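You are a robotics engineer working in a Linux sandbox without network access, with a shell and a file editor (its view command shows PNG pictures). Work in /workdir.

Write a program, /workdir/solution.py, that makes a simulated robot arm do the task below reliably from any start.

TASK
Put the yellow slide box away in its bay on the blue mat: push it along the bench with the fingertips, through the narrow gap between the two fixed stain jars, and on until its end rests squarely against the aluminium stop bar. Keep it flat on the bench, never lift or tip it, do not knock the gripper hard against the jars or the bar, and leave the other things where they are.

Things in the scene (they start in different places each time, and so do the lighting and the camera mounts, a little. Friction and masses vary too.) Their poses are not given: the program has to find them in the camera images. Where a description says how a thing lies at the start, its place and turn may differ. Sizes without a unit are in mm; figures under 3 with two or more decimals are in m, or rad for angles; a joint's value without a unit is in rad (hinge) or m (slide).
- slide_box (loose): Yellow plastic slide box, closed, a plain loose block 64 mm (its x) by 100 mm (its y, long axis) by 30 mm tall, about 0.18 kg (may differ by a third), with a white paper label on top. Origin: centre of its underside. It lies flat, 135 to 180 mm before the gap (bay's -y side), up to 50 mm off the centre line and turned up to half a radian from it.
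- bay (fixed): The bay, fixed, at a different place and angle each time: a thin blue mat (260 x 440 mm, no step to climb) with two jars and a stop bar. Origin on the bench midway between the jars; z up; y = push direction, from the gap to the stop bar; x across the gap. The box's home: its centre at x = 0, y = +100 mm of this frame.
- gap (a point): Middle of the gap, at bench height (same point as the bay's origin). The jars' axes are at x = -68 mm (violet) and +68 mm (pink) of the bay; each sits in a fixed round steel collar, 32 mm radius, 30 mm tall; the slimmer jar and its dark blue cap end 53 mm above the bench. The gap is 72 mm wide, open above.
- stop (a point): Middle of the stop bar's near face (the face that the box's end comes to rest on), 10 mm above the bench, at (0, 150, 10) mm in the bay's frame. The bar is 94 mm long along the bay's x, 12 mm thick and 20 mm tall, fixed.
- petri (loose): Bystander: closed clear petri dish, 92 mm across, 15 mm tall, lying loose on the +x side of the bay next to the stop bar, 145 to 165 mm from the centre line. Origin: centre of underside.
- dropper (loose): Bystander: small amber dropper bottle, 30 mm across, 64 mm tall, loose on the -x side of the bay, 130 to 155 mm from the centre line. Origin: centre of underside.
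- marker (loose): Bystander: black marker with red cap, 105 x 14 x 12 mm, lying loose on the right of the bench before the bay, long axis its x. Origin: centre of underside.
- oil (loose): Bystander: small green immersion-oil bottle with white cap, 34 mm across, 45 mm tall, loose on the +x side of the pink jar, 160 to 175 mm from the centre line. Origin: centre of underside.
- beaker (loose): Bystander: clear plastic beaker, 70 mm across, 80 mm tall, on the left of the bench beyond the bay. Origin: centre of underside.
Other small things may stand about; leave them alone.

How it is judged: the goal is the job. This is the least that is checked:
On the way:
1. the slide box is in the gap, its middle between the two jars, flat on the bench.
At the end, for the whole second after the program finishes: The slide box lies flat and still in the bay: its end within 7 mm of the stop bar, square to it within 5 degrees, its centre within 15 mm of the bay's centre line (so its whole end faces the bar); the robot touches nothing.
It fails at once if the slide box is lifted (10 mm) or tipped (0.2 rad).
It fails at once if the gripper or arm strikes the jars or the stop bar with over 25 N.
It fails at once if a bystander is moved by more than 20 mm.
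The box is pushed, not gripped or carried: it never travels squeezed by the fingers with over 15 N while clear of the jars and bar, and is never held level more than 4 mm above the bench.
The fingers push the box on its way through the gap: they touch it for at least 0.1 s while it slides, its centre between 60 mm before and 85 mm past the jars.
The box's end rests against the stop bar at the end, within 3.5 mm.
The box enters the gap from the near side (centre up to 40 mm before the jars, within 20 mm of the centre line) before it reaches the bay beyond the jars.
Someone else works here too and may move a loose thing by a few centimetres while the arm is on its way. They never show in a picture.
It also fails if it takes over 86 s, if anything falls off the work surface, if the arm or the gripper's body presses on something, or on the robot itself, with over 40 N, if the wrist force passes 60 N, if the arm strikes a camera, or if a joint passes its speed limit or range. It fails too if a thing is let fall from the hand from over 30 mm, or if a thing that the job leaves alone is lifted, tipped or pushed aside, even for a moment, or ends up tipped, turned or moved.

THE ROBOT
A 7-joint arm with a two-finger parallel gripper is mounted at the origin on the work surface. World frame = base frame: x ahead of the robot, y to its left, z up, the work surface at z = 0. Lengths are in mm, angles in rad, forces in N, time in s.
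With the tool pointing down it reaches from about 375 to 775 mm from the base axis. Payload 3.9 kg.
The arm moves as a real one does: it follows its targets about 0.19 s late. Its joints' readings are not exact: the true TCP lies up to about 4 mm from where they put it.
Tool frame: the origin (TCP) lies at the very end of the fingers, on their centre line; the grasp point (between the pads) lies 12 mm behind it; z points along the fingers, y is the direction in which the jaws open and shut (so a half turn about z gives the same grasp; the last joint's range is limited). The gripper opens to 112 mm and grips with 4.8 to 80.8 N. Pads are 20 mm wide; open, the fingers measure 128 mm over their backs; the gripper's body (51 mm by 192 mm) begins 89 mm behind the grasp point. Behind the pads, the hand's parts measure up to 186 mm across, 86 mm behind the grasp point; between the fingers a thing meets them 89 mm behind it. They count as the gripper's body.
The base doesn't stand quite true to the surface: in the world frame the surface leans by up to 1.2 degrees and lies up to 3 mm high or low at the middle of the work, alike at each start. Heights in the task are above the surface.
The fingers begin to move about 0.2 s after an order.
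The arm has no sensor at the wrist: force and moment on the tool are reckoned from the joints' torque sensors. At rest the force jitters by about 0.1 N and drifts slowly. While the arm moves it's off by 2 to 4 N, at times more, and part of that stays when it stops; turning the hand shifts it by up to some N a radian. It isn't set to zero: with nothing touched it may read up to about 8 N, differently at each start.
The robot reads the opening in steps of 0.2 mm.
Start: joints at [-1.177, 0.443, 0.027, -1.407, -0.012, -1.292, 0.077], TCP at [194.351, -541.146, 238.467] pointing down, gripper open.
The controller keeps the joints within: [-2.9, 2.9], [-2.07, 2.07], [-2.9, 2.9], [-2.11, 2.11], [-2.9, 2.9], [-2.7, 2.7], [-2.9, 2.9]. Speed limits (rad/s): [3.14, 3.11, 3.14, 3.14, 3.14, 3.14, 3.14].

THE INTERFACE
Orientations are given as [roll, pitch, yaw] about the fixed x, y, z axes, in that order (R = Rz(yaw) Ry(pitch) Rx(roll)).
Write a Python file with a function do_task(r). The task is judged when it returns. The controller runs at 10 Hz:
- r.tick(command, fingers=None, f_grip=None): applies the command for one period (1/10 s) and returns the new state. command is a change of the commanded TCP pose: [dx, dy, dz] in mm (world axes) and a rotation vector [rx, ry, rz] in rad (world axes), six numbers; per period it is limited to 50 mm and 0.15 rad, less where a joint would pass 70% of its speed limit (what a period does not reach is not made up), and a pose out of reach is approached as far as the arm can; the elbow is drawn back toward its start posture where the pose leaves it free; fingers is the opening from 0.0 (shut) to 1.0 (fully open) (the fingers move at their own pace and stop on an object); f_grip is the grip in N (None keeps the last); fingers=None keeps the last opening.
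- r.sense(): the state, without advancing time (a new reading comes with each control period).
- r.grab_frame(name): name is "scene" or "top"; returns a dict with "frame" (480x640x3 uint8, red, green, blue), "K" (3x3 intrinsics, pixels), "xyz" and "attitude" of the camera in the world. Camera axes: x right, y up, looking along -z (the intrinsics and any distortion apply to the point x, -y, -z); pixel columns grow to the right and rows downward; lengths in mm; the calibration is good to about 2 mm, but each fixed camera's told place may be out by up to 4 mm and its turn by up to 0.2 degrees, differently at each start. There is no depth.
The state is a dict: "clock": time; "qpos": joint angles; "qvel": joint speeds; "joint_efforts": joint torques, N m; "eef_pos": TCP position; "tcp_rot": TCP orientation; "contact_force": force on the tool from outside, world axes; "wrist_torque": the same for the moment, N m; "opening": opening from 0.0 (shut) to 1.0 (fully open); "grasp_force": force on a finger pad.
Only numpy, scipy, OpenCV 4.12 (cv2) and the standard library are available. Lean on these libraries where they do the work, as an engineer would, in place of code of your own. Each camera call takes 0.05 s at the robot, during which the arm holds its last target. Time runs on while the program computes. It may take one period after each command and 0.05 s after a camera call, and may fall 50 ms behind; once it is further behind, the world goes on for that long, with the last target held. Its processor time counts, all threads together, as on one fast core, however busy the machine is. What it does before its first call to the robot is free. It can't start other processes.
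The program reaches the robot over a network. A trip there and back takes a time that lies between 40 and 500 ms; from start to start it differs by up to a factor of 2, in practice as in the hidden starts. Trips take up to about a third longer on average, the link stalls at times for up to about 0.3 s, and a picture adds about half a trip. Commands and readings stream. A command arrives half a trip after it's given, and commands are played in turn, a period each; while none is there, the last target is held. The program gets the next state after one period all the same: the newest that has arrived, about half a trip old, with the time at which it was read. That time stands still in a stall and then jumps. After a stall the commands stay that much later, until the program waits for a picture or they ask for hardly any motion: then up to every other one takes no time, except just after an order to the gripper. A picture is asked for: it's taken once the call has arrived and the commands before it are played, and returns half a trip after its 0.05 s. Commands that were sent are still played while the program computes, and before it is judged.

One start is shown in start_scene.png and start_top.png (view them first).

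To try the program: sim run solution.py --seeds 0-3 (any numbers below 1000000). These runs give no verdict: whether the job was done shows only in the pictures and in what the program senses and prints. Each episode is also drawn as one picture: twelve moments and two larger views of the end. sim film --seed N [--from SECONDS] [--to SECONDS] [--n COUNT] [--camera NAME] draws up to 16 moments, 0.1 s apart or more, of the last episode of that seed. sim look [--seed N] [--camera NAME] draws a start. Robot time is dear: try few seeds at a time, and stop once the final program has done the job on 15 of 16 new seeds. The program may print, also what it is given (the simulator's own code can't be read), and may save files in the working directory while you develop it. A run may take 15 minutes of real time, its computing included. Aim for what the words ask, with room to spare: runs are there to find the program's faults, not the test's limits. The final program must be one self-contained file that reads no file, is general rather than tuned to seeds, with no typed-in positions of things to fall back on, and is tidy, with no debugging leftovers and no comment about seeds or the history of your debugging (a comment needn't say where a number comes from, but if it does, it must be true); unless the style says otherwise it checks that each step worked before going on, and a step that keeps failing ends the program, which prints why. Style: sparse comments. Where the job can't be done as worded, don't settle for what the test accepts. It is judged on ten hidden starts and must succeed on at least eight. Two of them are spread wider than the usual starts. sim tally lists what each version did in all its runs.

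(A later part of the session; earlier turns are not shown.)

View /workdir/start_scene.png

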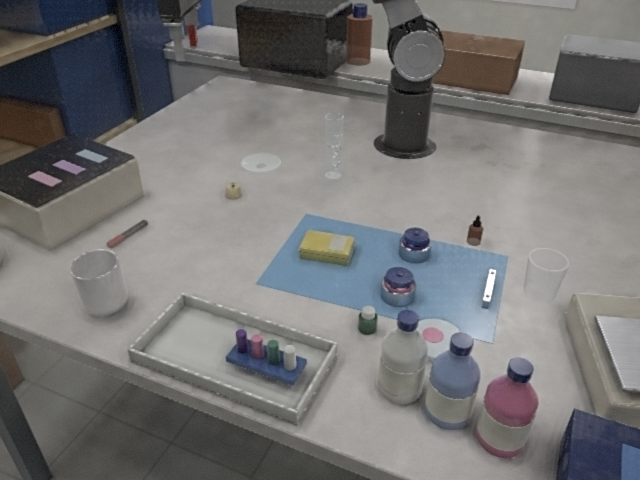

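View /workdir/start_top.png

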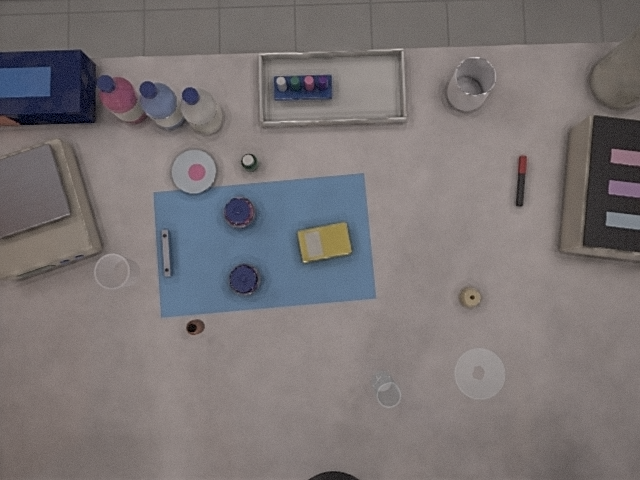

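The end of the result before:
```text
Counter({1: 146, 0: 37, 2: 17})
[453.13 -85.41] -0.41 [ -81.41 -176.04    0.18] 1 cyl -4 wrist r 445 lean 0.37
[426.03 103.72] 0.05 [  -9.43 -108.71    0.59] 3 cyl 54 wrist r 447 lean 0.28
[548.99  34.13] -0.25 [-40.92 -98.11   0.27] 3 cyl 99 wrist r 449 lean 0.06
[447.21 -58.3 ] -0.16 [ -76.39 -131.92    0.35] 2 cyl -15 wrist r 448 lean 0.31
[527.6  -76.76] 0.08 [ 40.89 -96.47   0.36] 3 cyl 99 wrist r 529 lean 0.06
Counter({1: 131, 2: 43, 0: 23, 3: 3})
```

```bash
cd /workdir; cat solution.py dbg_tail.py > dbg.py; sim run dbg.py --seeds 0,1,4,5
```

```text
seed 0: ran (40.26 s, 0.08 s of it while the program computed)
  peaks (forces smoothed over 0.04 s; joint_speed as a share of its limit): {'wrist_N': 7.33, 'joint_speed': 0.34}
  printed:
      0.4 box [  31.7 -138.7   13.2] bay [540.8  91.5   0.9] -19
      face 3
      6.5 box [  31.6 -138.7   13.6] hand [  87.2 -125.7   50.    13.2    3.3    0.8] off [-15.1   0.4] F [-4.3 -1.1 -3.1] err [-1.3 -0.3  0.2] q4 -1.59
      8.3 box [  31.1 -138.8   15. ] hand [  87.  -125.3   13.4   13.6    3.3    0.8] off [-15.4   1.5] F [-3.7 -1.  -2.4] err [-0.9 -0.3  0.3] q4 -1.60
          ->  [  -0.2 -141.9   -2.2]
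     12.2 box [  -1.2 -142.2   -2.4] hand [  49.8 -143.7   95.    -2.2    3.4   -0.1] off [-9.  -0.7] F [-2.3 -0.2 -4.1] err [-0.1 -0.4  0.3] q4 -1.65
      face 0
     15.9 box [  -1.3 -142.1   -2.3] hand [  -4.4 -217.2   50.    87.6   -0.1   -3.4] off [-15.1  -0. ] F [-2.3 -9.3 -4.1] err [-2.1  0.1 -0. ] q4 -1.97
     17.7 box [  -1.  -142.3   -2.4] hand [  -4.4 -217.1   13.4   87.7   -0.1   -3.4] off [-14.9   0.3] F [ -2.4 -11.5  -5.1] err [-1.6 -0.   0.1] q4 -1.97
          ->  [  -0.9 -130.1   -1.9]
     19.5 box [  -1.1 -132.8   -2.6] hand [  -2.9 -190.1   13.4   88.1   -0.1   -3.4] off [ 2.7 -0.8] F [ -1.  -10.3  -4.3] err [ 0.1 -0.4  0.7] q4 -1.95
          ->  [  -0.2 -100.    -0.7]
     21.4 box [ -0.1 -99.6  -1.1] hand [  -0.8 -157.3   13.4   89.3   -0.    -3.4] off [ 2.3 -0.4] F [-2.6 -9.6 -3.1] err [ 0.  -0.4  0.6] q4 -1.92
          ->  [  0. -78.  -0.]
     23.0 box [  0.  -78.   -0.1] hand [   0.1 -135.7   13.4   90.    -0.    -3.4] off [ 2.3 -0.2] F [-1.5 -9.4 -3.9] err [ 0.1 -0.4  0.7] q4 -1.91
          ->  [  0. -58.  -0.]
     24.6 box [  0.1 -57.8   0.1] hand [   0.  -115.7   13.4   90.    -0.    -3.4] off [2.  0.1] F [ -0.8 -10.2  -4.8] err [ 0.  -0.4  0.6] q4 -1.89
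          ->  [ -0. -25.   0.]
     26.5 box [ -0.8 -24.9   1.2] hand [ -0.1 -83.   13.4  90.   -0.   -3.4] off [2.  0.5] F [ -2.  -10.7  -1.9] err [ 0.1 -0.2  0.7] q4 -1.86
          ->  [ 0. 35.  0.]
     29.3 box [ 1.6 34.  -0.8] hand [  0.7 -23.   13.4  90.   -0.   -3.4] off [3.  0.1] F [ -1.7 -10.1  -3.1] err [ 0.1 -0.5  0.7] q4 -1.80
          ->  [ 0. 97.  0.]
       seat 40.0 [-1.3 -9.9 -2.2]
       seat 41.0 [ -2.7 -10.   -2. ]
       seat 42.0 [ -2.8 -10.4  -2. ]
       seat 43.0 [ -1.6 -12.3  -3.3]
       seat 44.0 [ -0.6 -16.3  -3.9]
     38.9 box [ -0.2 101.7  -0.7] hand [  -0.9 -114.    95.    90.    -0.    -3.4] off [-155.7   -2.1] F [ 0.6 -9.1 -3.6] err [ 0.1 -0.4  0.7] q4 -1.83
    the box rests against the stop bar
    data/r54075.pkl
seed 1: ran (32.02 s, 0.12 s of it while the program computed)
  peaks (forces smoothed over 0.04 s; joint_speed as a share of its limit): {'wrist_N': 9.39, 'joint_speed': 0.17}
  printed:
      0.5 box [ -18.8 -161.2   -5. ] bay [423.4  74.3  -6.2] 18
      face 0
      5.7 box [ -18.7 -161.2   -5. ] hand [ -25.4 -235.9   50.   -95.1   -0.3   -3.4] off [-15.    0.1] F [-1.2 -1.2  1.1] err [-0.6 -0.2  0.5] q4 -1.86
      7.5 box [ -18.8 -161.3   -4.9] hand [ -25.3 -235.9   13.4  -95.    -0.3   -3.4] off [-14.9  -0. ] F [-1.  -2.5 -0.2] err [-0.4 -0.2  0.6] q4 -1.87
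          ->  [ -15.5 -149.4   -4.3]
      9.3 box [ -14.8 -149.4   -4.9] hand [ -20.  -209.3   13.4  -94.3   -0.3   -3.4] off [-0.   0.1] F [-1.6 -2.3 -0.6] err [-0.1 -0.4  0.7] q4 -1.90
          ->  [  -9.  -125.3   -2.8]
     10.9 box [  -9.2 -124.4   -3.2] hand [ -12.7 -185.2   13.4  -92.8   -0.2   -3.4] off [-1.   0.2] F [ 0.7 -2.9 -1. ] err [-0.  -0.4  0.8] q4 -1.92
          ->  [  -3.9 -100.2   -1.3]
     12.6 box [ -3.7 -99.8  -2.2] hand [  -5.8 -161.1   13.4  -91.3   -0.1   -3.4] off [-1.4 -0.2] F [-0.8 -3.5 -0.4] err [-0.  -0.4  0.8] q4 -1.93
          ->  [ -0. -78.  -0.]
     14.2 box [  0.  -76.9  -0. ] hand [  -0.8 -139.4   13.4  -90.    -0.    -3.4] off [-2.6  0.8] F [ 0.4 -1.7 -2.3] err [ 0.  -0.4  0.7] q4 -1.95
          ->  [  0. -58.  -0.]
     15.7 box [ -0.1 -60.5  -0.1] hand [  -0.8 -120.6   13.4  -90.    -0.    -3.4] off [-0.1  0.6] F [-1.2 -3.5 -2. ] err [ 0.1 -0.4  0.7] q4 -1.97
          ->  [ -0. -25.  -0.]
     17.6 box [ -0.7 -23.    0.4] hand [ -0.7 -85.1  13.4 -90.   -0.   -3.4] off [-2.1  0.5] F [-0.9 -1.9 -0.9] err [ 0.1 -0.4  0.7] q4 -2.00
          ->  [-0. 35. -0.]
     20.4 box [ 1.2 34.5 -1.4] hand [ -0.1 -27.1  13.8 -90.    1.8  -3.5] off [-1.6 -0.3] F [-1.5 -4.  -2. ] err [ 0.  -0.4  1. ] q4 -2.02
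          ->  [ 0. 97.  0.]
       seat 35.4 [ 0.4 -1.5  0.3]
       seat 36.4 [ 0.7 -2.1 -0.4]
       seat 37.4 [ 0.9 -2.3 -0.5]
       seat 38.4 [ 1.  -1.8 -0.6]
       seat 39.4 [ 0.7 -3.9 -1.3]
       seat 40.4 [  1.7 -12.2  -1.7]
     30.7 box [  0.5 101.   -0.2] hand [  -1.2 -117.6   95.   -90.     3.8   -3.5] off [-158.6    0.9] F [ 0.6 -0.1 -1.1] err [ 0.1 -0.5  0.9] q4 -1.85
    the box rests against the stop bar
    data/r42341.pkl
seed 4: ran (40.53 s, 0.11 s of it while the program computed)
  peaks (forces smoothed over 0.04 s; joint_speed as a share of its limit): {'wrist_N': 9.58, 'joint_speed': 0.23}
  printed:
      0.4 box [  43.1 -157.8   -1.3] bay [447.8  38.5  -2.6] -9
      face 3
      5.9 box [  43.7 -158.    -1.2] hand [ 100.1 -159.1   50.    -1.3    3.4   -0.1] off [-14.4  -0. ] F [ 0.2 -0.9 -0.8] err [-1.4 -0.1  0.2] q4 -1.73
      7.7 box [  43.6 -158.5   -0.7] hand [ 100.7 -159.2   13.4   -1.2    3.4   -0.1] off [-15.1   0.1] F [ 2.  -1.1 -1.2] err [-1.  -0.2  0.3] q4 -1.74
          ->  [  -0.3 -157.1   -1.2]
     11.8 box [  -3.5 -156.8   -2. ] hand [  49.7 -158.1   95.    -1.2    3.4   -0.1] off [-11.3  -0.6] F [ 0.5 -0.3 -0.7] err [-0.1 -0.3  0.3] q4 -1.81
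      face 0
     15.4 box [  -3.9 -157.    -2. ] hand [  -6.2 -231.8   50.   -92.    -0.1   -3.4] off [-14.8  -0.3] F [-2.5 -0.5 -0.3] err [0.3 0.1 0.6] q4 -1.93
     17.2 box [  -4.1 -157.    -2. ] hand [  -6.5 -232.    13.4  -92.    -0.1   -3.4] off [-15.   -0.2] F [-3.6  0.4 -0.3] err [ 0.1 -0.3  0.7] q4 -1.96
          ->  [  -3.1 -145.1   -1.7]
     18.9 box [  -3.3 -147.6   -2.6] hand [  -4.9 -205.    13.5  -91.7    0.6   -3.5] off [ 2.6 -1. ] F [-2.1 -1.3 -0.2] err [-0.4 -0.2 -0.1] q4 -1.96
          ->  [  -2.  -125.    -1.1]
     20.4 box [  -1.4 -126.    -1.6] hand [  -3.  -182.5   13.7  -91.1    1.2   -3.5] off [3.5 0. ] F [-3.4  1.1 -1.5] err [ 0.  -0.5  0.7] q4 -1.96
          ->  [  -0.5 -100.    -0.5]
     22.1 box [  -0.3 -100.9   -0.8] hand [  -1.5 -156.5   13.8  -90.5    1.7   -3.5] off [4.4 0.4] F [-3.4  1.   2. ] err [-0.1 -0.3  0.6] q4 -1.96
          ->  [ -0. -78.  -0.]
     23.6 box [ -0.1 -77.8  -0. ] hand [  -0.7 -133.6   13.9  -90.     2.    -3.5] off [4.2 0.6] F [-3.6 -1.   1.2] err [ 0.1 -0.4  0.6] q4 -1.96
          ->  [ -0. -58.  -0.]
     25.0 box [ -0.4 -56.7   0.2] hand [  -0.6 -113.8   13.9  -90.     2.3   -3.4] off [2.9 0.4] F [-2.9  1.1 -0.6] err [-0.2 -0.7  0.8] q4 -1.96
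          ->  [ -0. -25.  -0.]
     26.8 box [ -0.7 -25.   -0.3] hand [ -0.1 -82.1  13.9 -90.    2.3  -3.4] off [ 2.9 -0.8] F [-4.7  0.9 -1.5] err [-0.8 -0.3  0.9] q4 -1.96
          ->  [ 0. 35.  0.]
     29.7 box [ 0.7 34.  -0.8] hand [  0.6 -22.1  13.7 -90.    1.5  -3.4] off [ 3.9 -0.7] F [-3.9  0.9 -2. ] err [ 0.  -0.5  0.6] q4 -1.96
          ->  [ 0. 97.  0.]
       seat 40.9 [-4.1 -1.  -0.8]
       seat 41.9 [-4.3 -0.9 -0. ]
       seat 42.9 [-3.4 -2.4  0.7]
       seat 43.9 [-3.4 -6.4 -3.2]
       seat 44.9 [-3.2 -9.4 -3.1]
     39.2 box [  0.7 101.6  -0.3] hand [  -0.1 -113.1   95.   -90.    -0.    -3.4] off [-154.7   -0.3] F [-3.3  2.  -1.6] err [-0.3 -1.1  0.7] q4 -1.94
    the box rests against the stop bar
    data/r44783.pkl
seed 5: ran (42.68 s, 0.24 s of it while the program computed)
  peaks (forces smoothed over 0.04 s; joint_speed as a share of its limit): {'wrist_N': 9.72, 'joint_speed': 0.26}
  printed:
      0.8 box [ -44.4 -163.   -26.1] bay [540.3 -19.8  -0.9] -9
      face 2
      5.9 box [ -44.4 -162.5  -26. ] hand [ -95.7 -137.9   50.   -26.1    0.3    0. ] off [-14.8  -0.3] F [ 1.2 -4.6 -1.2] err [-1.7  0.   0.1] q4 -2.03
      7.7 box [ -44.2 -162.4  -26.1] hand [ -95.7 -137.5   13.1  -26.     0.3    0. ] off [-15.1  -0.4] F [-1.4 -4.6 -1.6] err [-1.1 -0.1  0.3] q4 -2.04
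          ->  [  -3.5 -161.7    0.2]
     11.9 box [  -5.7 -162.8   -0.1] hand [ -53.5 -161.9   95.     0.2   -3.4   -0. ] off [-5.8  0.9] F [-1.7 -3.5 -1.1] err [ 0.1 -0.4  0.8] q4 -1.92
      face 0
     15.7 box [  -5.5 -162.8   -0.1] hand [  -5.8 -237.8   50.   -90.1   -0.    -3.4] off [-15.    0.2] F [ 1.1 -2.3 -0.8] err [-0.8 -0.  -1.7] q4 -1.63
     17.5 box [  -5.6 -163.    -0.1] hand [  -5.6 -237.8   13.4  -90.1   -0.    -3.4] off [-14.9  -0.1] F [ 0.6 -2.3 -0.4] err [-0.4 -0.2 -0.4] q4 -1.67
          ->  [  -4.7 -150.8   -0.1]
     19.3 box [  -4.2 -151.5   -0.2] hand [  -4.8 -210.8   13.4  -90.1   -0.    -3.4] off [0.6 0.3] F [ 0.9 -2.4  0.7] err [0.9 1.5 0.6] q4 -1.70
          ->  [  -2.7 -125.    -0. ]
     21.0 box [  -1.9 -125.5    0. ] hand [  -3.2 -184.4   13.4  -90.1   -0.    -3.4] off [1.1 1.3] F [ 2.  -4.   0.9] err [0.4 0.5 0.6] q4 -1.72
          ->  [  -0.8 -100.    -0. ]
     22.7 box [  -0.8 -100.8   -0.5] hand [  -2.1 -158.9   13.4  -90.    -0.    -3.4] off [1.9 0.8] F [ 2.  -1.8  0.2] err [0.2 0.1 0.6] q4 -1.74
          ->  [ -0. -78.  -0.]
     24.3 box [ -0.1 -77.7  -0.1] hand [  -1.2 -136.1   13.4  -90.    -0.    -3.4] off [1.6 1. ] F [ 1.6 -5.4 -0.2] err [ 0.1 -0.2  0.6] q4 -1.75
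          ->  [ -0. -58.  -0.]
     25.8 box [ -0.5 -57.5   1. ] hand [  -1.1 -116.4   13.4  -90.    -0.    -3.4] off [1.1 1.7] F [ 1.3 -2.8 -0.5] err [-0.1 -0.4  0.6] q4 -1.76
          ->  [ -0. -25.  -0.]
     27.7 box [ -0.3 -25.4   0.7] hand [ -0.7 -83.9  13.4 -90.   -0.   -3.4] off [1.5 1.1] F [ 1.5 -2.8 -0.6] err [ 0.  -0.2  0.6] q4 -1.77
          ->  [ 0. 35.  0.]
     30.6 box [ 1.4 34.  -0.4] hand [ -0.3 -23.5  13.4 -90.   -0.   -3.4] off [2.5 1.4] F [ 2.2 -2.4  0.4] err [-0.5 -0.6  0.8] q4 -1.78
          ->  [ 0. 97.  0.]
       seat 39.5 [ 4.  -2.5 -1.2]
       seat 40.5 [ 4.1 -2.2  0.2]
       seat 41.5 [ 2.8 -1.9 -0.7]
       seat 42.5 [ 3.4 -3.   1.7]
       seat 43.5 [ 4.4 -7.5 -0.8]
       seat 44.5 [  4.7 -10.6  -0.7]
     41.3 box [ 0.7 99.8 -0.5] hand [  -1.8 -113.5   95.   -90.    -0.    -3.4] off [-153.3    0.5] F [ 2.7 -1.7  1.5] err [-0.1 -0.6  0.7] q4 -1.71
    the box rests against the stop bar
    data/r54033.pkl
seed 0 drawn, picture: /workdir/pics/film_29_0.png
seed 1 drawn, picture: /workdir/pics/film_29_1.png
seed 4 drawn, picture: /workdir/pics/film_29_4.png
seed 5 drawn, picture: /workdir/pics/film_29_5.png
4 run
```

View /workdir/pics/film_29_5.png

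```bash
cd /workdir; sim run dbg.py --seeds 6-11 > o; grep -v -e '->' -e seat o | cut -c1-150; sim tally
```

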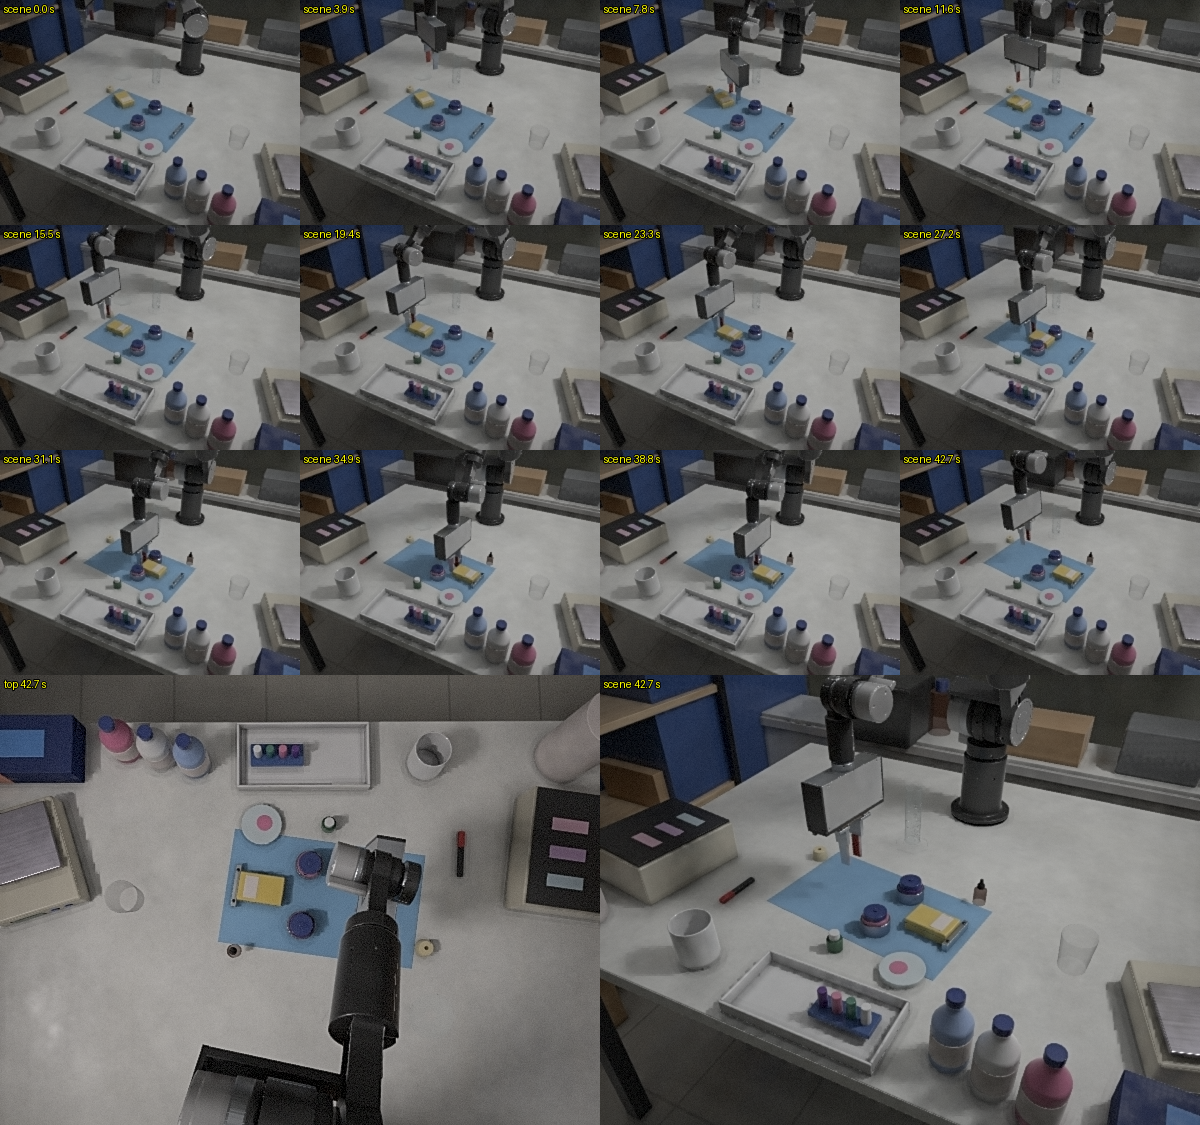

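```text
seed 6: ran (39.79 s, 0.12 s of it while the program computed)
  peaks (forces smoothed over 0.04 s; joint_speed as a share of its limit): {'wrist_N': 8.21, 'joint_speed': 0.24}
  printed:
      0.4 box [  49.2 -151.6   -9.8] bay [526.8  12.6  -0.8] -5
      face 3
      6.2 box [  49.1 -151.6  -10.1] hand [ 105.4 -161.2   50.    -9.8    3.4   -0.6] off [-15.1  -0.4] F [-3.7  2.9  0.2] err [-0.9 -0.2  0.3] q4 -1.
      7.9 box [  48.7 -151.6  -10.5] hand [ 105.2 -161.6   13.4  -10.1    3.4   -0.6] off [-15.4  -0.5] F [-3.6  2.   1.8] err [-0.5 -0.2  0.4] q4 -1.
     12.2 box [   0.8 -146.1   -2.6] hand [  51.4 -148.4   95.    -2.3    3.4   -0.1] off [-8.6 -0.1] F [-6.   1.4  0.1] err [-0.1 -0.3  0.3] q4 -1.54
      face 0
     16.0 box [   0.7 -146.1   -2.6] hand [  -2.6 -221.1   50.   -92.6   -0.2   -3.4] off [-15.   -0.1] F [ 1.4  2.5 -0.3] err [-0.5 -0.2 -0.9] q4 -1.
     17.8 box [   0.8 -146.3   -3. ] hand [  -2.7 -221.    13.4  -92.6   -0.2   -3.4] off [-14.8  -0.4] F [-0.2  2.8 -0.4] err [-0.4 -0.2 -0.4] q4 -1.
     19.5 box [   1.3 -136.7   -2.6] hand [  -1.4 -194.1   13.4  -92.1   -0.1   -3.4] off [2.6 0. ] F [1.5 1.3 0.6] err [0.6 1.3 0.6] q4 -1.75
     21.6 box [   0.8 -101.2   -1. ] hand [  -0.6 -157.4   13.4  -90.8   -0.    -3.4] off [3.8 0.5] F [0.3 0.2 0.3] err [0.2 0.2 0.6] q4 -1.78
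     23.1 box [ -0.  -78.4  -0.4] hand [  -0.7 -134.2   13.4  -90.     0.    -3.4] off [4.1 0.2] F [-1.   1.9 -1.1] err [ 0.1 -0.3  0.6] q4 -1.79
     24.5 box [ -0.1 -58.   -0.2] hand [  -0.6 -113.9   13.4  -90.    -0.    -3.4] off [4.1 0.3] F [ 0.7 -1.   0.6] err [ 0.1 -0.   0.6] q4 -1.80
     26.5 box [  0.2 -24.1   0.4] hand [ -0.5 -80.9  13.4 -90.   -0.   -3.4] off [3.2 1.1] F [0.2 0.4 0.5] err [0.2 0.1 0.6] q4 -1.81
     29.2 box [ 0.  33.6 -0.9] hand [ -0.7 -21.8  13.4 -90.   -0.   -3.4] off [ 4.5 -0.1] F [ 0.4 -0.6 -1.4] err [-0.1 -0.5  0.8] q4 -1.82
     38.4 box [  1.  100.6  -0.3] hand [  -0.7 -112.5   95.   -90.    -0.    -3.4] off [-153.1    0.7] F [0.6 1.7 1.2] err [-0.2 -1.   0.8] q4 -1.75
    the box rests against the stop bar
    data/r52676.pkl
seed 7: ran (38.56 s, 0.18 s of it while the program computed)
  peaks (forces smoothed over 0.04 s; joint_speed as a share of its limit): {'wrist_N': 7.37, 'joint_speed': 0.36}
  printed:
      0.5 box [ -20.1 -141.2   18.5] bay [485.2 149.9  -3.3] -11
      face 2
      6.4 box [ -19.7 -141.7   18.5] hand [ -76.9 -160.2   50.    18.5   10.1    3.1] off [-15.2   0.6] F [-2.2 -0.9  1.6] err [-2.  -0.9  0.2] q4 -2.
      8.1 box [ -19.5 -141.9   19.1] hand [ -76.5 -160.7   14.2   18.5   10.     3.1] off [-15.1   0.8] F [-0.6 -0.5  1.2] err [-1.2 -0.5  0.4] q4 -2.
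     11.9 box [  -3.6 -135.3    1.6] hand [ -52.3 -135.1   95.     2.1    5.     0.5] off [-4.9  1.6] F [ 2.  -2.7 -0.8] err [-0.  -0.3  0.5] q4 -1.98
      face 0
     15.6 box [  -3.6 -135.3    1.4] hand [  -1.5 -210.3   50.    91.6    0.6   -3.4] off [-15.   -0.3] F [-3.3 -4.4  0.6] err [-0.9 -0.3  0.5] q4 -2.
     17.3 box [  -3.7 -135.4    1.4] hand [  -1.8 -210.3   13.5   91.4    0.7   -3.4] off [-14.9  -0.2] F [-2.5 -4.6 -0.4] err [-0.8 -0.3  0.4] q4 -2.
     19.1 box [  -2.5 -128.2    0.5] hand [  -1.8 -183.3   13.5   91.1    0.5   -3.4] off [ 4.9 -0.2] F [-3.4 -5.5  0.1] err [ 0.1 -0.4  0.6] q4 -2.02
     20.8 box [  -0.8 -100.1   -0. ] hand [  -1.1 -155.1   13.4   90.5    0.    -3.4] off [5.1 0.3] F [-2.8 -3.9  0.9] err [ 0.1 -0.4  0.6] q4 -2.01
     22.4 box [  0.2 -78.4  -0.5] hand [  -0.7 -132.9   13.4   90.    -0.    -3.4] off [5.5 0.5] F [-1.6 -3.5 -0.6] err [ 0.1 -0.5  0.6] q4 -2.00
     23.8 box [ -0.2 -57.2  -0.2] hand [  -1.  -112.5   13.4   90.     0.    -3.4] off [4.7 0.5] F [-4.1 -4.2 -1.6] err [-0.  -0.4  0.6] q4 -1.99
     25.7 box [  0.2 -25.2  -0.4] hand [ -0.8 -80.3  13.4  90.   -0.   -3.4] off [4.9 0.5] F [-2.6 -4.2  3. ] err [-0.  -0.3  0.6] q4 -1.97
     28.5 box [ 0.3 33.9 -1. ] hand [ -0.9 -20.1  13.4  90.   -0.   -3.4] off [6.  0.3] F [-2.7 -5.2  1.3] err [ 0.1 -1.   0.7] q4 -1.91
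     37.2 box [  0.  100.3  -0. ] hand [  -1.2 -112.    95.    90.    -0.    -3.4] off [-152.3    1.2] F [-2.9 -3.4 -0.1] err [ 0.  -0.3  0.6] q4 -1.9
    the box rests against the stop bar
    data/r48522.pkl
seed 8: ran (55.23 s, 0.62 s of it while the program computed)
  peaks (forces smoothed over 0.04 s; joint_speed as a share of its limit): {'wrist_N': 1.35, 'joint_speed': 0.12}
  printed:
      0.5 box [  36.9 -162.8   -7.4] bay [427.3  35.8  -3.5] 11
      face 3
      6.3 box [  37.4 -163.1   -7.9] hand [  93.5 -170.2   50.    -7.4    3.4   -0.4] off [-14.5  -0.6] F [ 5.8 -1.8  2.4] err [-1.8 -0.1 -0. ] q4 -1.
      fit failed the box's outline does not fit the picture
      fit failed the box's outline does not fit the picture
      fit failed the box's outline does not fit the picture
    trying again: the box's outline does not fit the picture
     10.9 box [  37.3 -162.8   -7.4] hand [ 101.8 -172.    95.    -7.9    3.4   -0.5] off [-23.2   0.8] F [ 6.2 -1.7  1.8] err [-0.  -0.4  0.5] q4 -1.
      face 3
     12.6 box [  37.1 -163.2   -7.3] hand [  93.8 -170.1   50.    -7.4    3.4   -0.4] off [-15.1  -0.3] F [ 6.3 -1.1  2.9] err [ 0.1 -0.4  1. ] q4 -1.
      fit failed the box's outline does not fit the picture
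      fit failed the box's outline does not fit the picture
      fit failed the box's outline does not fit the picture
    trying again: the box's outline does not fit the picture
     17.1 box [  36.9 -162.9   -7.1] hand [ 101.6 -171.5   95.    -7.3    3.4   -0.4] off [-23.2   0.6] F [ 5.9 -0.6  1.3] err [-0.1 -0.3  0.4] q4 -1.
      face 3
     18.8 box [  37.3 -163.3   -7.7] hand [  93.5 -169.9   50.    -7.1    3.4   -0.4] off [-14.6  -1.1] F [ 6.1 -0.9  1.5] err [ 0.2 -0.3  1. ] q4 -1.
      fit failed the box's outline does not fit the picture
      fit failed the box's outline does not fit the picture
      fit failed the box's outline does not fit the picture
    trying again: the box's outline does not fit the picture
     23.5 box [  37.3 -162.9   -7.2] hand [ 101.7 -172.    95.    -7.7    3.4   -0.5] off [-23.   1.] F [5.9 0.1 1.9] err [-0.   0.   0.3] q4 -1.57
      face 3
     25.1 box [  37.  -163.2   -7.4] hand [  93.9 -170.    50.    -7.2    3.4   -0.4] off [-15.3  -0.7] F [ 6.3 -1.   2. ] err [ 0.1 -1.   1. ] q4 -1.
      fit failed the box's outline does not fit the picture
      fit failed the box's outline does not fit the picture
      fit failed the box's outline does not fit the picture
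    trying again: the box's outline does not fit the picture
     29.5 box [  37.2 -162.7   -6.9] hand [ 101.5 -171.6   95.    -7.4    3.4   -0.4] off [-22.9   1.1] F [ 5.1 -1.6  0.8] err [ 0.  -0.2  0.4] q4 -1.
      face 3
     31.1 box [  36.7 -163.3   -7. ] hand [  93.7 -169.6   50.    -6.9    3.4   -0.4] off [-15.4  -0.6] F [ 6.  -1.6  0.5] err [ 0.1 -0.9  1. ] q4 -1.
      fit failed the box's outline does not fit the picture
      fit failed the box's outline does not fit the picture
      fit failed the box's outline does not fit the picture
    trying again: the box's outline does not fit the picture
     35.6 box [  37.2 -163.    -6.9] hand [ 101.3 -171.2   95.    -7.     3.4   -0.4] off [-22.6   0.3] F [ 6.3 -1.1  2. ] err [-0.  -0.1  0.4] q4 -1.
      face 3
     37.2 box [  37.  -163.3   -7.2] hand [  93.8 -169.9   50.    -6.9    3.4   -0.4] off [-15.1  -0.6] F [ 5.3 -1.7  3.3] err [ 0.2 -0.4  1. ] q4 -1.
      fit failed the box's outline does not fit the picture
      fit failed the box's outline does not fit the picture
      fit failed the box's outline does not fit the picture
    trying again: the box's outline does not fit the picture
     41.7 box [  37.1 -162.8   -6.9] hand [ 101.5 -171.4   95.    -7.2    3.4   -0.4] off [-23.    0.8] F [ 5.1 -0.8 -1.4] err [-0.   0.   0.3] q4 -1.
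      face 3
     43.3 box [  37.2 -163.5   -7.6] hand [  93.7 -169.6   50.    -6.9    3.4   -0.4] off [-14.8  -1.4] F [ 6.1 -0.8  1.9] err [ 0.2 -0.8  1. ] q4 -1.
      fit failed the box's outline does not fit the picture
      fit failed the box's outline does not fit the picture
      fit failed the box's outline does not fit the picture
    trying again: the box's outline does not fit the picture
     47.8 box [  37.1 -163.    -6.9] hand [ 101.7 -172.    95.    -7.6    3.4   -0.5] off [-23.1   1.2] F [ 5.7 -0.   0.9] err [-0.  -0.2  0.4] q4 -1.
      face 3
     49.3 box [  37.5 -163.6   -7.9] hand [  93.7 -169.9   50.    -6.9    3.4   -0.4] off [-14.6  -1.5] F [ 4.6 -0.7  1.4] err [ 0.2 -0.7  1. ] q4 -1.
      fit failed the box's outline does not fit the picture
      fit failed the box's outline does not fit the picture
      fit failed the box's outline does not fit the picture
    trying again: the box's outline does not fit the picture
     53.8 box [  37.5 -162.8   -7.1] hand [ 101.9 -172.4   95.    -7.9    3.4   -0.5] off [-23.1   1.5] F [ 6.2 -0.4  0.9] err [0.  0.2 0.3] q4 -1.57
    giving up: the box is not home after repeated tries
    data/r42729.pkl
seed 9: ran (40.88 s, 0.08 s of it while the program computed)
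  peaks (forces smoothed over 0.04 s; joint_speed as a share of its limit): {'wrist_N': 7.3, 'joint_speed': 0.23}
  printed:
      0.4 box [  21.4 -138.6   24. ] bay [472.1 112.   -3.4] 11
      face 3
      6.7 box [  21.2 -138.6   23.9] hand [  73.5 -115.4   50.    24.     3.1    1.4] off [-15.2  -0.1] F [-2.2  2.3 -2.5] err [-2.2 -0.6 -0.2] q4 -1.
      8.4 box [  20.5 -138.    24.2] hand [  73.3 -115.6   13.4   23.9    3.1    1.4] off [-15.4   1.2] F [-4.   2.8 -2.5] err [-1.5 -0.5  0.1] q4 -1.
     12.4 box [  -5.  -150.1    0.3] hand [  45.5 -150.6   95.     1.     3.4    0.1] off [-8.5  0.8] F [-1.6  1.9 -1.9] err [-0.  -0.3  0.4] q4 -1.64
      face 0
     16.1 box [  -5.1 -150.1    0.3] hand [  -4.6 -225.1   50.   -89.7    0.    -3.4] off [-15.   -0.1] F [-1.4 -0.9 -0.7] err [-0.8 -0.3 -1.3] q4 -1.
     17.8 box [  -5.2 -149.8    0.6] hand [  -4.7 -225.1   13.4  -89.7    0.    -3.4] off [-15.3   0.3] F [-1.7 -0.7  1.1] err [-0.5 -0.3 -0.4] q4 -1.
     19.6 box [  -3.  -137.     0.1] hand [  -4.  -198.1   13.4  -89.7    0.    -3.4] off [-1.1  1. ] F [-1.  -2.3 -1.7] err [0.4 1.7 0.6] q4 -1.81
     21.7 box [  -0.3 -100.7    0.2] hand [  -2.2 -161.1   13.4  -89.9    0.    -3.4] off [-0.4  2.1] F [-1.5 -0.3 -3. ] err [0.1 0.3 0.6] q4 -1.85
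     23.2 box [ -0.2 -79.   -0. ] hand [  -2.  -138.4   13.4  -90.    -0.    -3.4] off [0.6 1.8] F [-2.1 -2.  -1.1] err [ 0.1 -0.2  0.7] q4 -1.87
     24.7 box [  0.1 -58.2   0.8] hand [  -1.8 -117.4   13.4  -90.    -0.    -3.4] off [0.9 2.8] F [-0.4 -2.2 -1.1] err [ 0.1 -0.1  0.7] q4 -1.88
     26.7 box [ -0.2 -24.5   0.1] hand [ -1.9 -84.2  13.4 -90.   -0.   -3.4] off [0.3 1.8] F [-1.7 -0.6 -1.4] err [ 0.1 -0.2  0.6] q4 -1.90
     29.4 box [ 0.4 35.4 -1.5] hand [ -1.8 -24.7  13.4 -90.   -0.   -3.4] off [-0.1  0.5] F [-1.2 -1.2 -3.1] err [ 0.1 -0.5  0.7] q4 -1.92
     39.5 box [  1.  100.9  -0.6] hand [  -2.1 -116.1   95.   -90.    -0.    -3.4] off [-157.1    1. ] F [-0.  -0.8 -0.9] err [ 0.1 -0.3  0.8] q4 -1.8
    the box rests against the stop bar
    data/r47214.pkl
seed 10: ran (43.92 s, 0.2 s of it while the program computed)
  peaks (forces smoothed over 0.04 s; joint_speed as a share of its limit): {'wrist_N': 10.27, 'joint_speed': 0.23}
  printed:
      0.5 box [ -34.9 -174.1   -6.8] bay [479.9  63.5  -3. ] -10
      face 2
      6.0 box [ -34.9 -173.9   -6.9] hand [ -94.8 -167.    50.    -6.8   12.    -1.3] off [-14.9  -0.3] F [0.1 2.1 2.3] err [-1.8 -0.1  0.3] q4 -2.06
      7.8 box [ -35.  -173.7   -6.2] hand [ -94.8 -166.7   14.3   -6.9   12.    -1.3] off [-14.9   0.6] F [0.3 1.7 3.5] err [-0.9 -0.2  0.5] q4 -2.06
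     11.8 box [  -0.3 -177.3   -1. ] hand [ -50.2 -175.5   95.    -1.     4.2   -0.1] off [-6.3  0.9] F [1.2 1.5 1.8] err [-0.1 -0.3  0.3] q4 -2.00
      face 0
     15.5 box [  -0.3 -177.3   -1.2] hand [  -1.7 -252.2   50.   -91.    -0.1   -3.4] off [-15.   -0.3] F [0.7 4.8 1.1] err [-0.3  0.2 -0.6] q4 -1.87
     17.3 box [  -0.2 -177.7   -1. ] hand [  -2.  -252.2   13.4  -91.2   -0.1   -3.4] off [-14.6   0.5] F [-0.4  3.9  3.6] err [0.1 0.4 0.1] q4 -1.90
     19.1 box [   0.8 -165.7   -1.7] hand [  -1.3 -225.3   13.4  -91.1   -0.1   -3.4] off [0.4 0.3] F [-1.3  2.7  1.7] err [0.3 0.3 0.6] q4 -1.93
     20.5 box [   0.7 -150.5   -1.5] hand [  -1.1 -209.6   13.4  -90.9   -0.1   -3.4] off [0.9 0.3] F [-0.2  3.5  3. ] err [ 0.2 -0.   0.6] q4 -1.94
     22.2 box [   1.  -125.2   -1.1] hand [  -0.9 -184.1   13.4  -90.6   -0.    -3.4] off [1.  0.8] F [0.5 2.7 2.1] err [ 0.1 -0.3  0.6] q4 -1.95
     23.9 box [   0.5 -100.4   -0.6] hand [  -1.1 -158.9   13.4  -90.3   -0.    -3.4] off [1.4 1. ] F [0.1 2.9 2.2] err [ 0.  -0.4  0.6] q4 -1.96
     25.4 box [ -0.1 -77.7  -0.3] hand [  -1.4 -136.6   13.4  -90.     0.    -3.4] off [1.1 1. ] F [0.6 3.6 3. ] err [ 0.2 -0.   0.6] q4 -1.96
     27.0 box [ -0.1 -57.1   0.3] hand [  -1.3 -116.9   13.4  -90.     0.    -3.4] off [0.2 1.5] F [1.3 3.9 0.8] err [-0.  -0.5  0.8] q4 -1.96
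     28.9 box [ -0.4 -25.3   1.8] hand [ -1.2 -84.8  13.4 -90.   -0.   -3.4] off [0.6 2.7] F [0.6 4.7 3.3] err [ 0.1 -0.7  0.7] q4 -1.95
     31.9 box [ 1.3 34.  -0.9] hand [ -0.9 -24.5  13.4 -90.   -0.   -3.4] off [1.5 1.2] F [0.5 4.4 2.3] err [0.1 0.2 0.5] q4 -1.93
     42.5 box [  0.1 101.5  -0.6] hand [  -2.2 -114.4   95.   -90.    -0.    -3.4] off [-155.9   -0.2] F [1.6 3.6 1.1] err [-0.2 -1.6  0.8] q4 -1.92
    the box rests against the stop bar
    data/r47993.pkl
seed 11: ran (39.12 s, 0.16 s of it while the program computed)
  peaks (forces smoothed over 0.04 s; joint_speed as a share of its limit): {'wrist_N': 9.83, 'joint_speed': 0.23}
  printed:
      0.4 box [ -35.2 -138.4  -21.6] bay [437.5 -93.9  -1.2] -19
      face 2
      5.2 box [ -35.2 -138.1  -21.5] hand [ -91.7 -116.1   50.   -21.6   13.    -4.6] off [-14.9  -0.2] F [ 0.5  1.3 -1.4] err [-0.8  0.1  0.6] q4 -2.
      6.8 box [ -35.1 -138.   -21.6] hand [ -91.6 -115.9   14.7  -21.5   13.    -4.6] off [-15.   -0.3] F [-0.9  1.1 -1.4] err [-0.4 -0.2  0.6] q4 -2.
     10.9 box [  -4.1 -142.6    0.8] hand [ -51.6 -146.    95.     2.1    5.8   -0.2] off [-3.6 -2.7] F [ 0.8  0.4 -2.3] err [-0.  -0.3  0.5] q4 -2.00
      face 0
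     14.7 box [  -3.9 -142.1    1. ] hand [  -3.  -217.6   50.   -89.2    0.    -3.4] off [-15.5   0.4] F [-3.   0.3  1. ] err [-0.1  0.2 -0.4] q4 -1.
     16.5 box [  -3.9 -142.5    1.2] hand [  -2.6 -217.1   13.4  -89.     0.1   -3.4] off [-14.6   0.2] F [-2.4  0.4 -1.8] err [ 0.  -0.   0.2] q4 -1.
     18.3 box [  -2.4 -134.8    0.3] hand [  -2.4 -190.1   13.4  -89.2    0.    -3.4] off [4.7 0.2] F [-0.9  0.3 -2.7] err [0.3 0.  0.6] q4 -1.93
     20.2 box [ -0.6 -99.2  -0.4] hand [  -1.4 -155.3   13.4  -89.7    0.    -3.4] off [3.9 0.5] F [-1.6 -1.8 -1.4] err [0.6 0.3 0.5] q4 -1.96
     21.8 box [  0.3 -79.4  -0.2] hand [  -1.1 -134.1   13.4  -90.    -0.    -3.4] off [5.4 1.3] F [-3.2  0.1 -0.4] err [ 0.  -0.5  0.7] q4 -1.97
     23.3 box [ -0.1 -57.5  -0.1] hand [  -1.4 -112.6   13.4  -90.     0.    -3.4] off [4.9 1.2] F [-1.6 -1.2 -0.6] err [ 0.  -0.5  0.7] q4 -1.98
     25.1 box [ -0.4 -25.   -0.1] hand [ -1.3 -80.1  13.5 -90.    0.7  -3.5] off [4.9 0.9] F [-3.4 -1.7 -2.9] err [ 0.1 -0.2  0.9] q4 -1.98
     27.9 box [ 0.5 34.3 -0.2] hand [ -0.9 -20.1  13.6 -90.    1.1  -3.4] off [5.6 1.2] F [-2.  -0.7 -2. ] err [-0.1 -0.3  0.6] q4 -1.98
     37.8 box [  0.4 100.1  -0.3] hand [  -1.4 -110.4   95.   -90.     0.1   -3.4] off [-150.5    0.8] F [-3.   1.6 -0.9] err [ 0.2 -0.2  0.8] q4 -1.9
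    the box rests against the stop bar
    data/r43746.pkl
seed 6 drawn, picture: /workdir/pics/film_35_6.png
seed 7 drawn, picture: /workdir/pics/film_35_7.png
seed 8 drawn, picture: /workdir/pics/film_35_8.png
seed 9 drawn, picture: /workdir/pics/film_35_9.png
seed 10 drawn, picture: /workdir/pics/film_35_10.png
seed 11 drawn, picture: /workdir/pics/film_35_11.png
6 run
version 1, probe.py: 6 runs, on seeds 0-5; peak wrist force 0 N, highest fall 0 mm, largest shift of a thing to be left alone 0 mm
version 2, probe2.py: 1 runs, on seeds 0; peak wrist force 18 N, highest fall 0 mm, largest shift of a thing to be left alone 0 mm
version 3, probe.py: 14 runs, on seeds 6-19; peak wrist force 0 N, highest fall 0 mm, largest shift of a thing to be left alone 0 mm
version 4, dbg.py: 4 runs, on seeds 0-3; peak wrist force 22 N, highest fall 5 mm, largest shift of a thing to be left alone 0 mm
version 5, dbg.py: 10 runs, on seeds 0-1,4-11; peak wrist force 10 N, highest fall 0 mm, largest shift of a thing to be left alone 0 mm
The program as it stands hasn't run.
```

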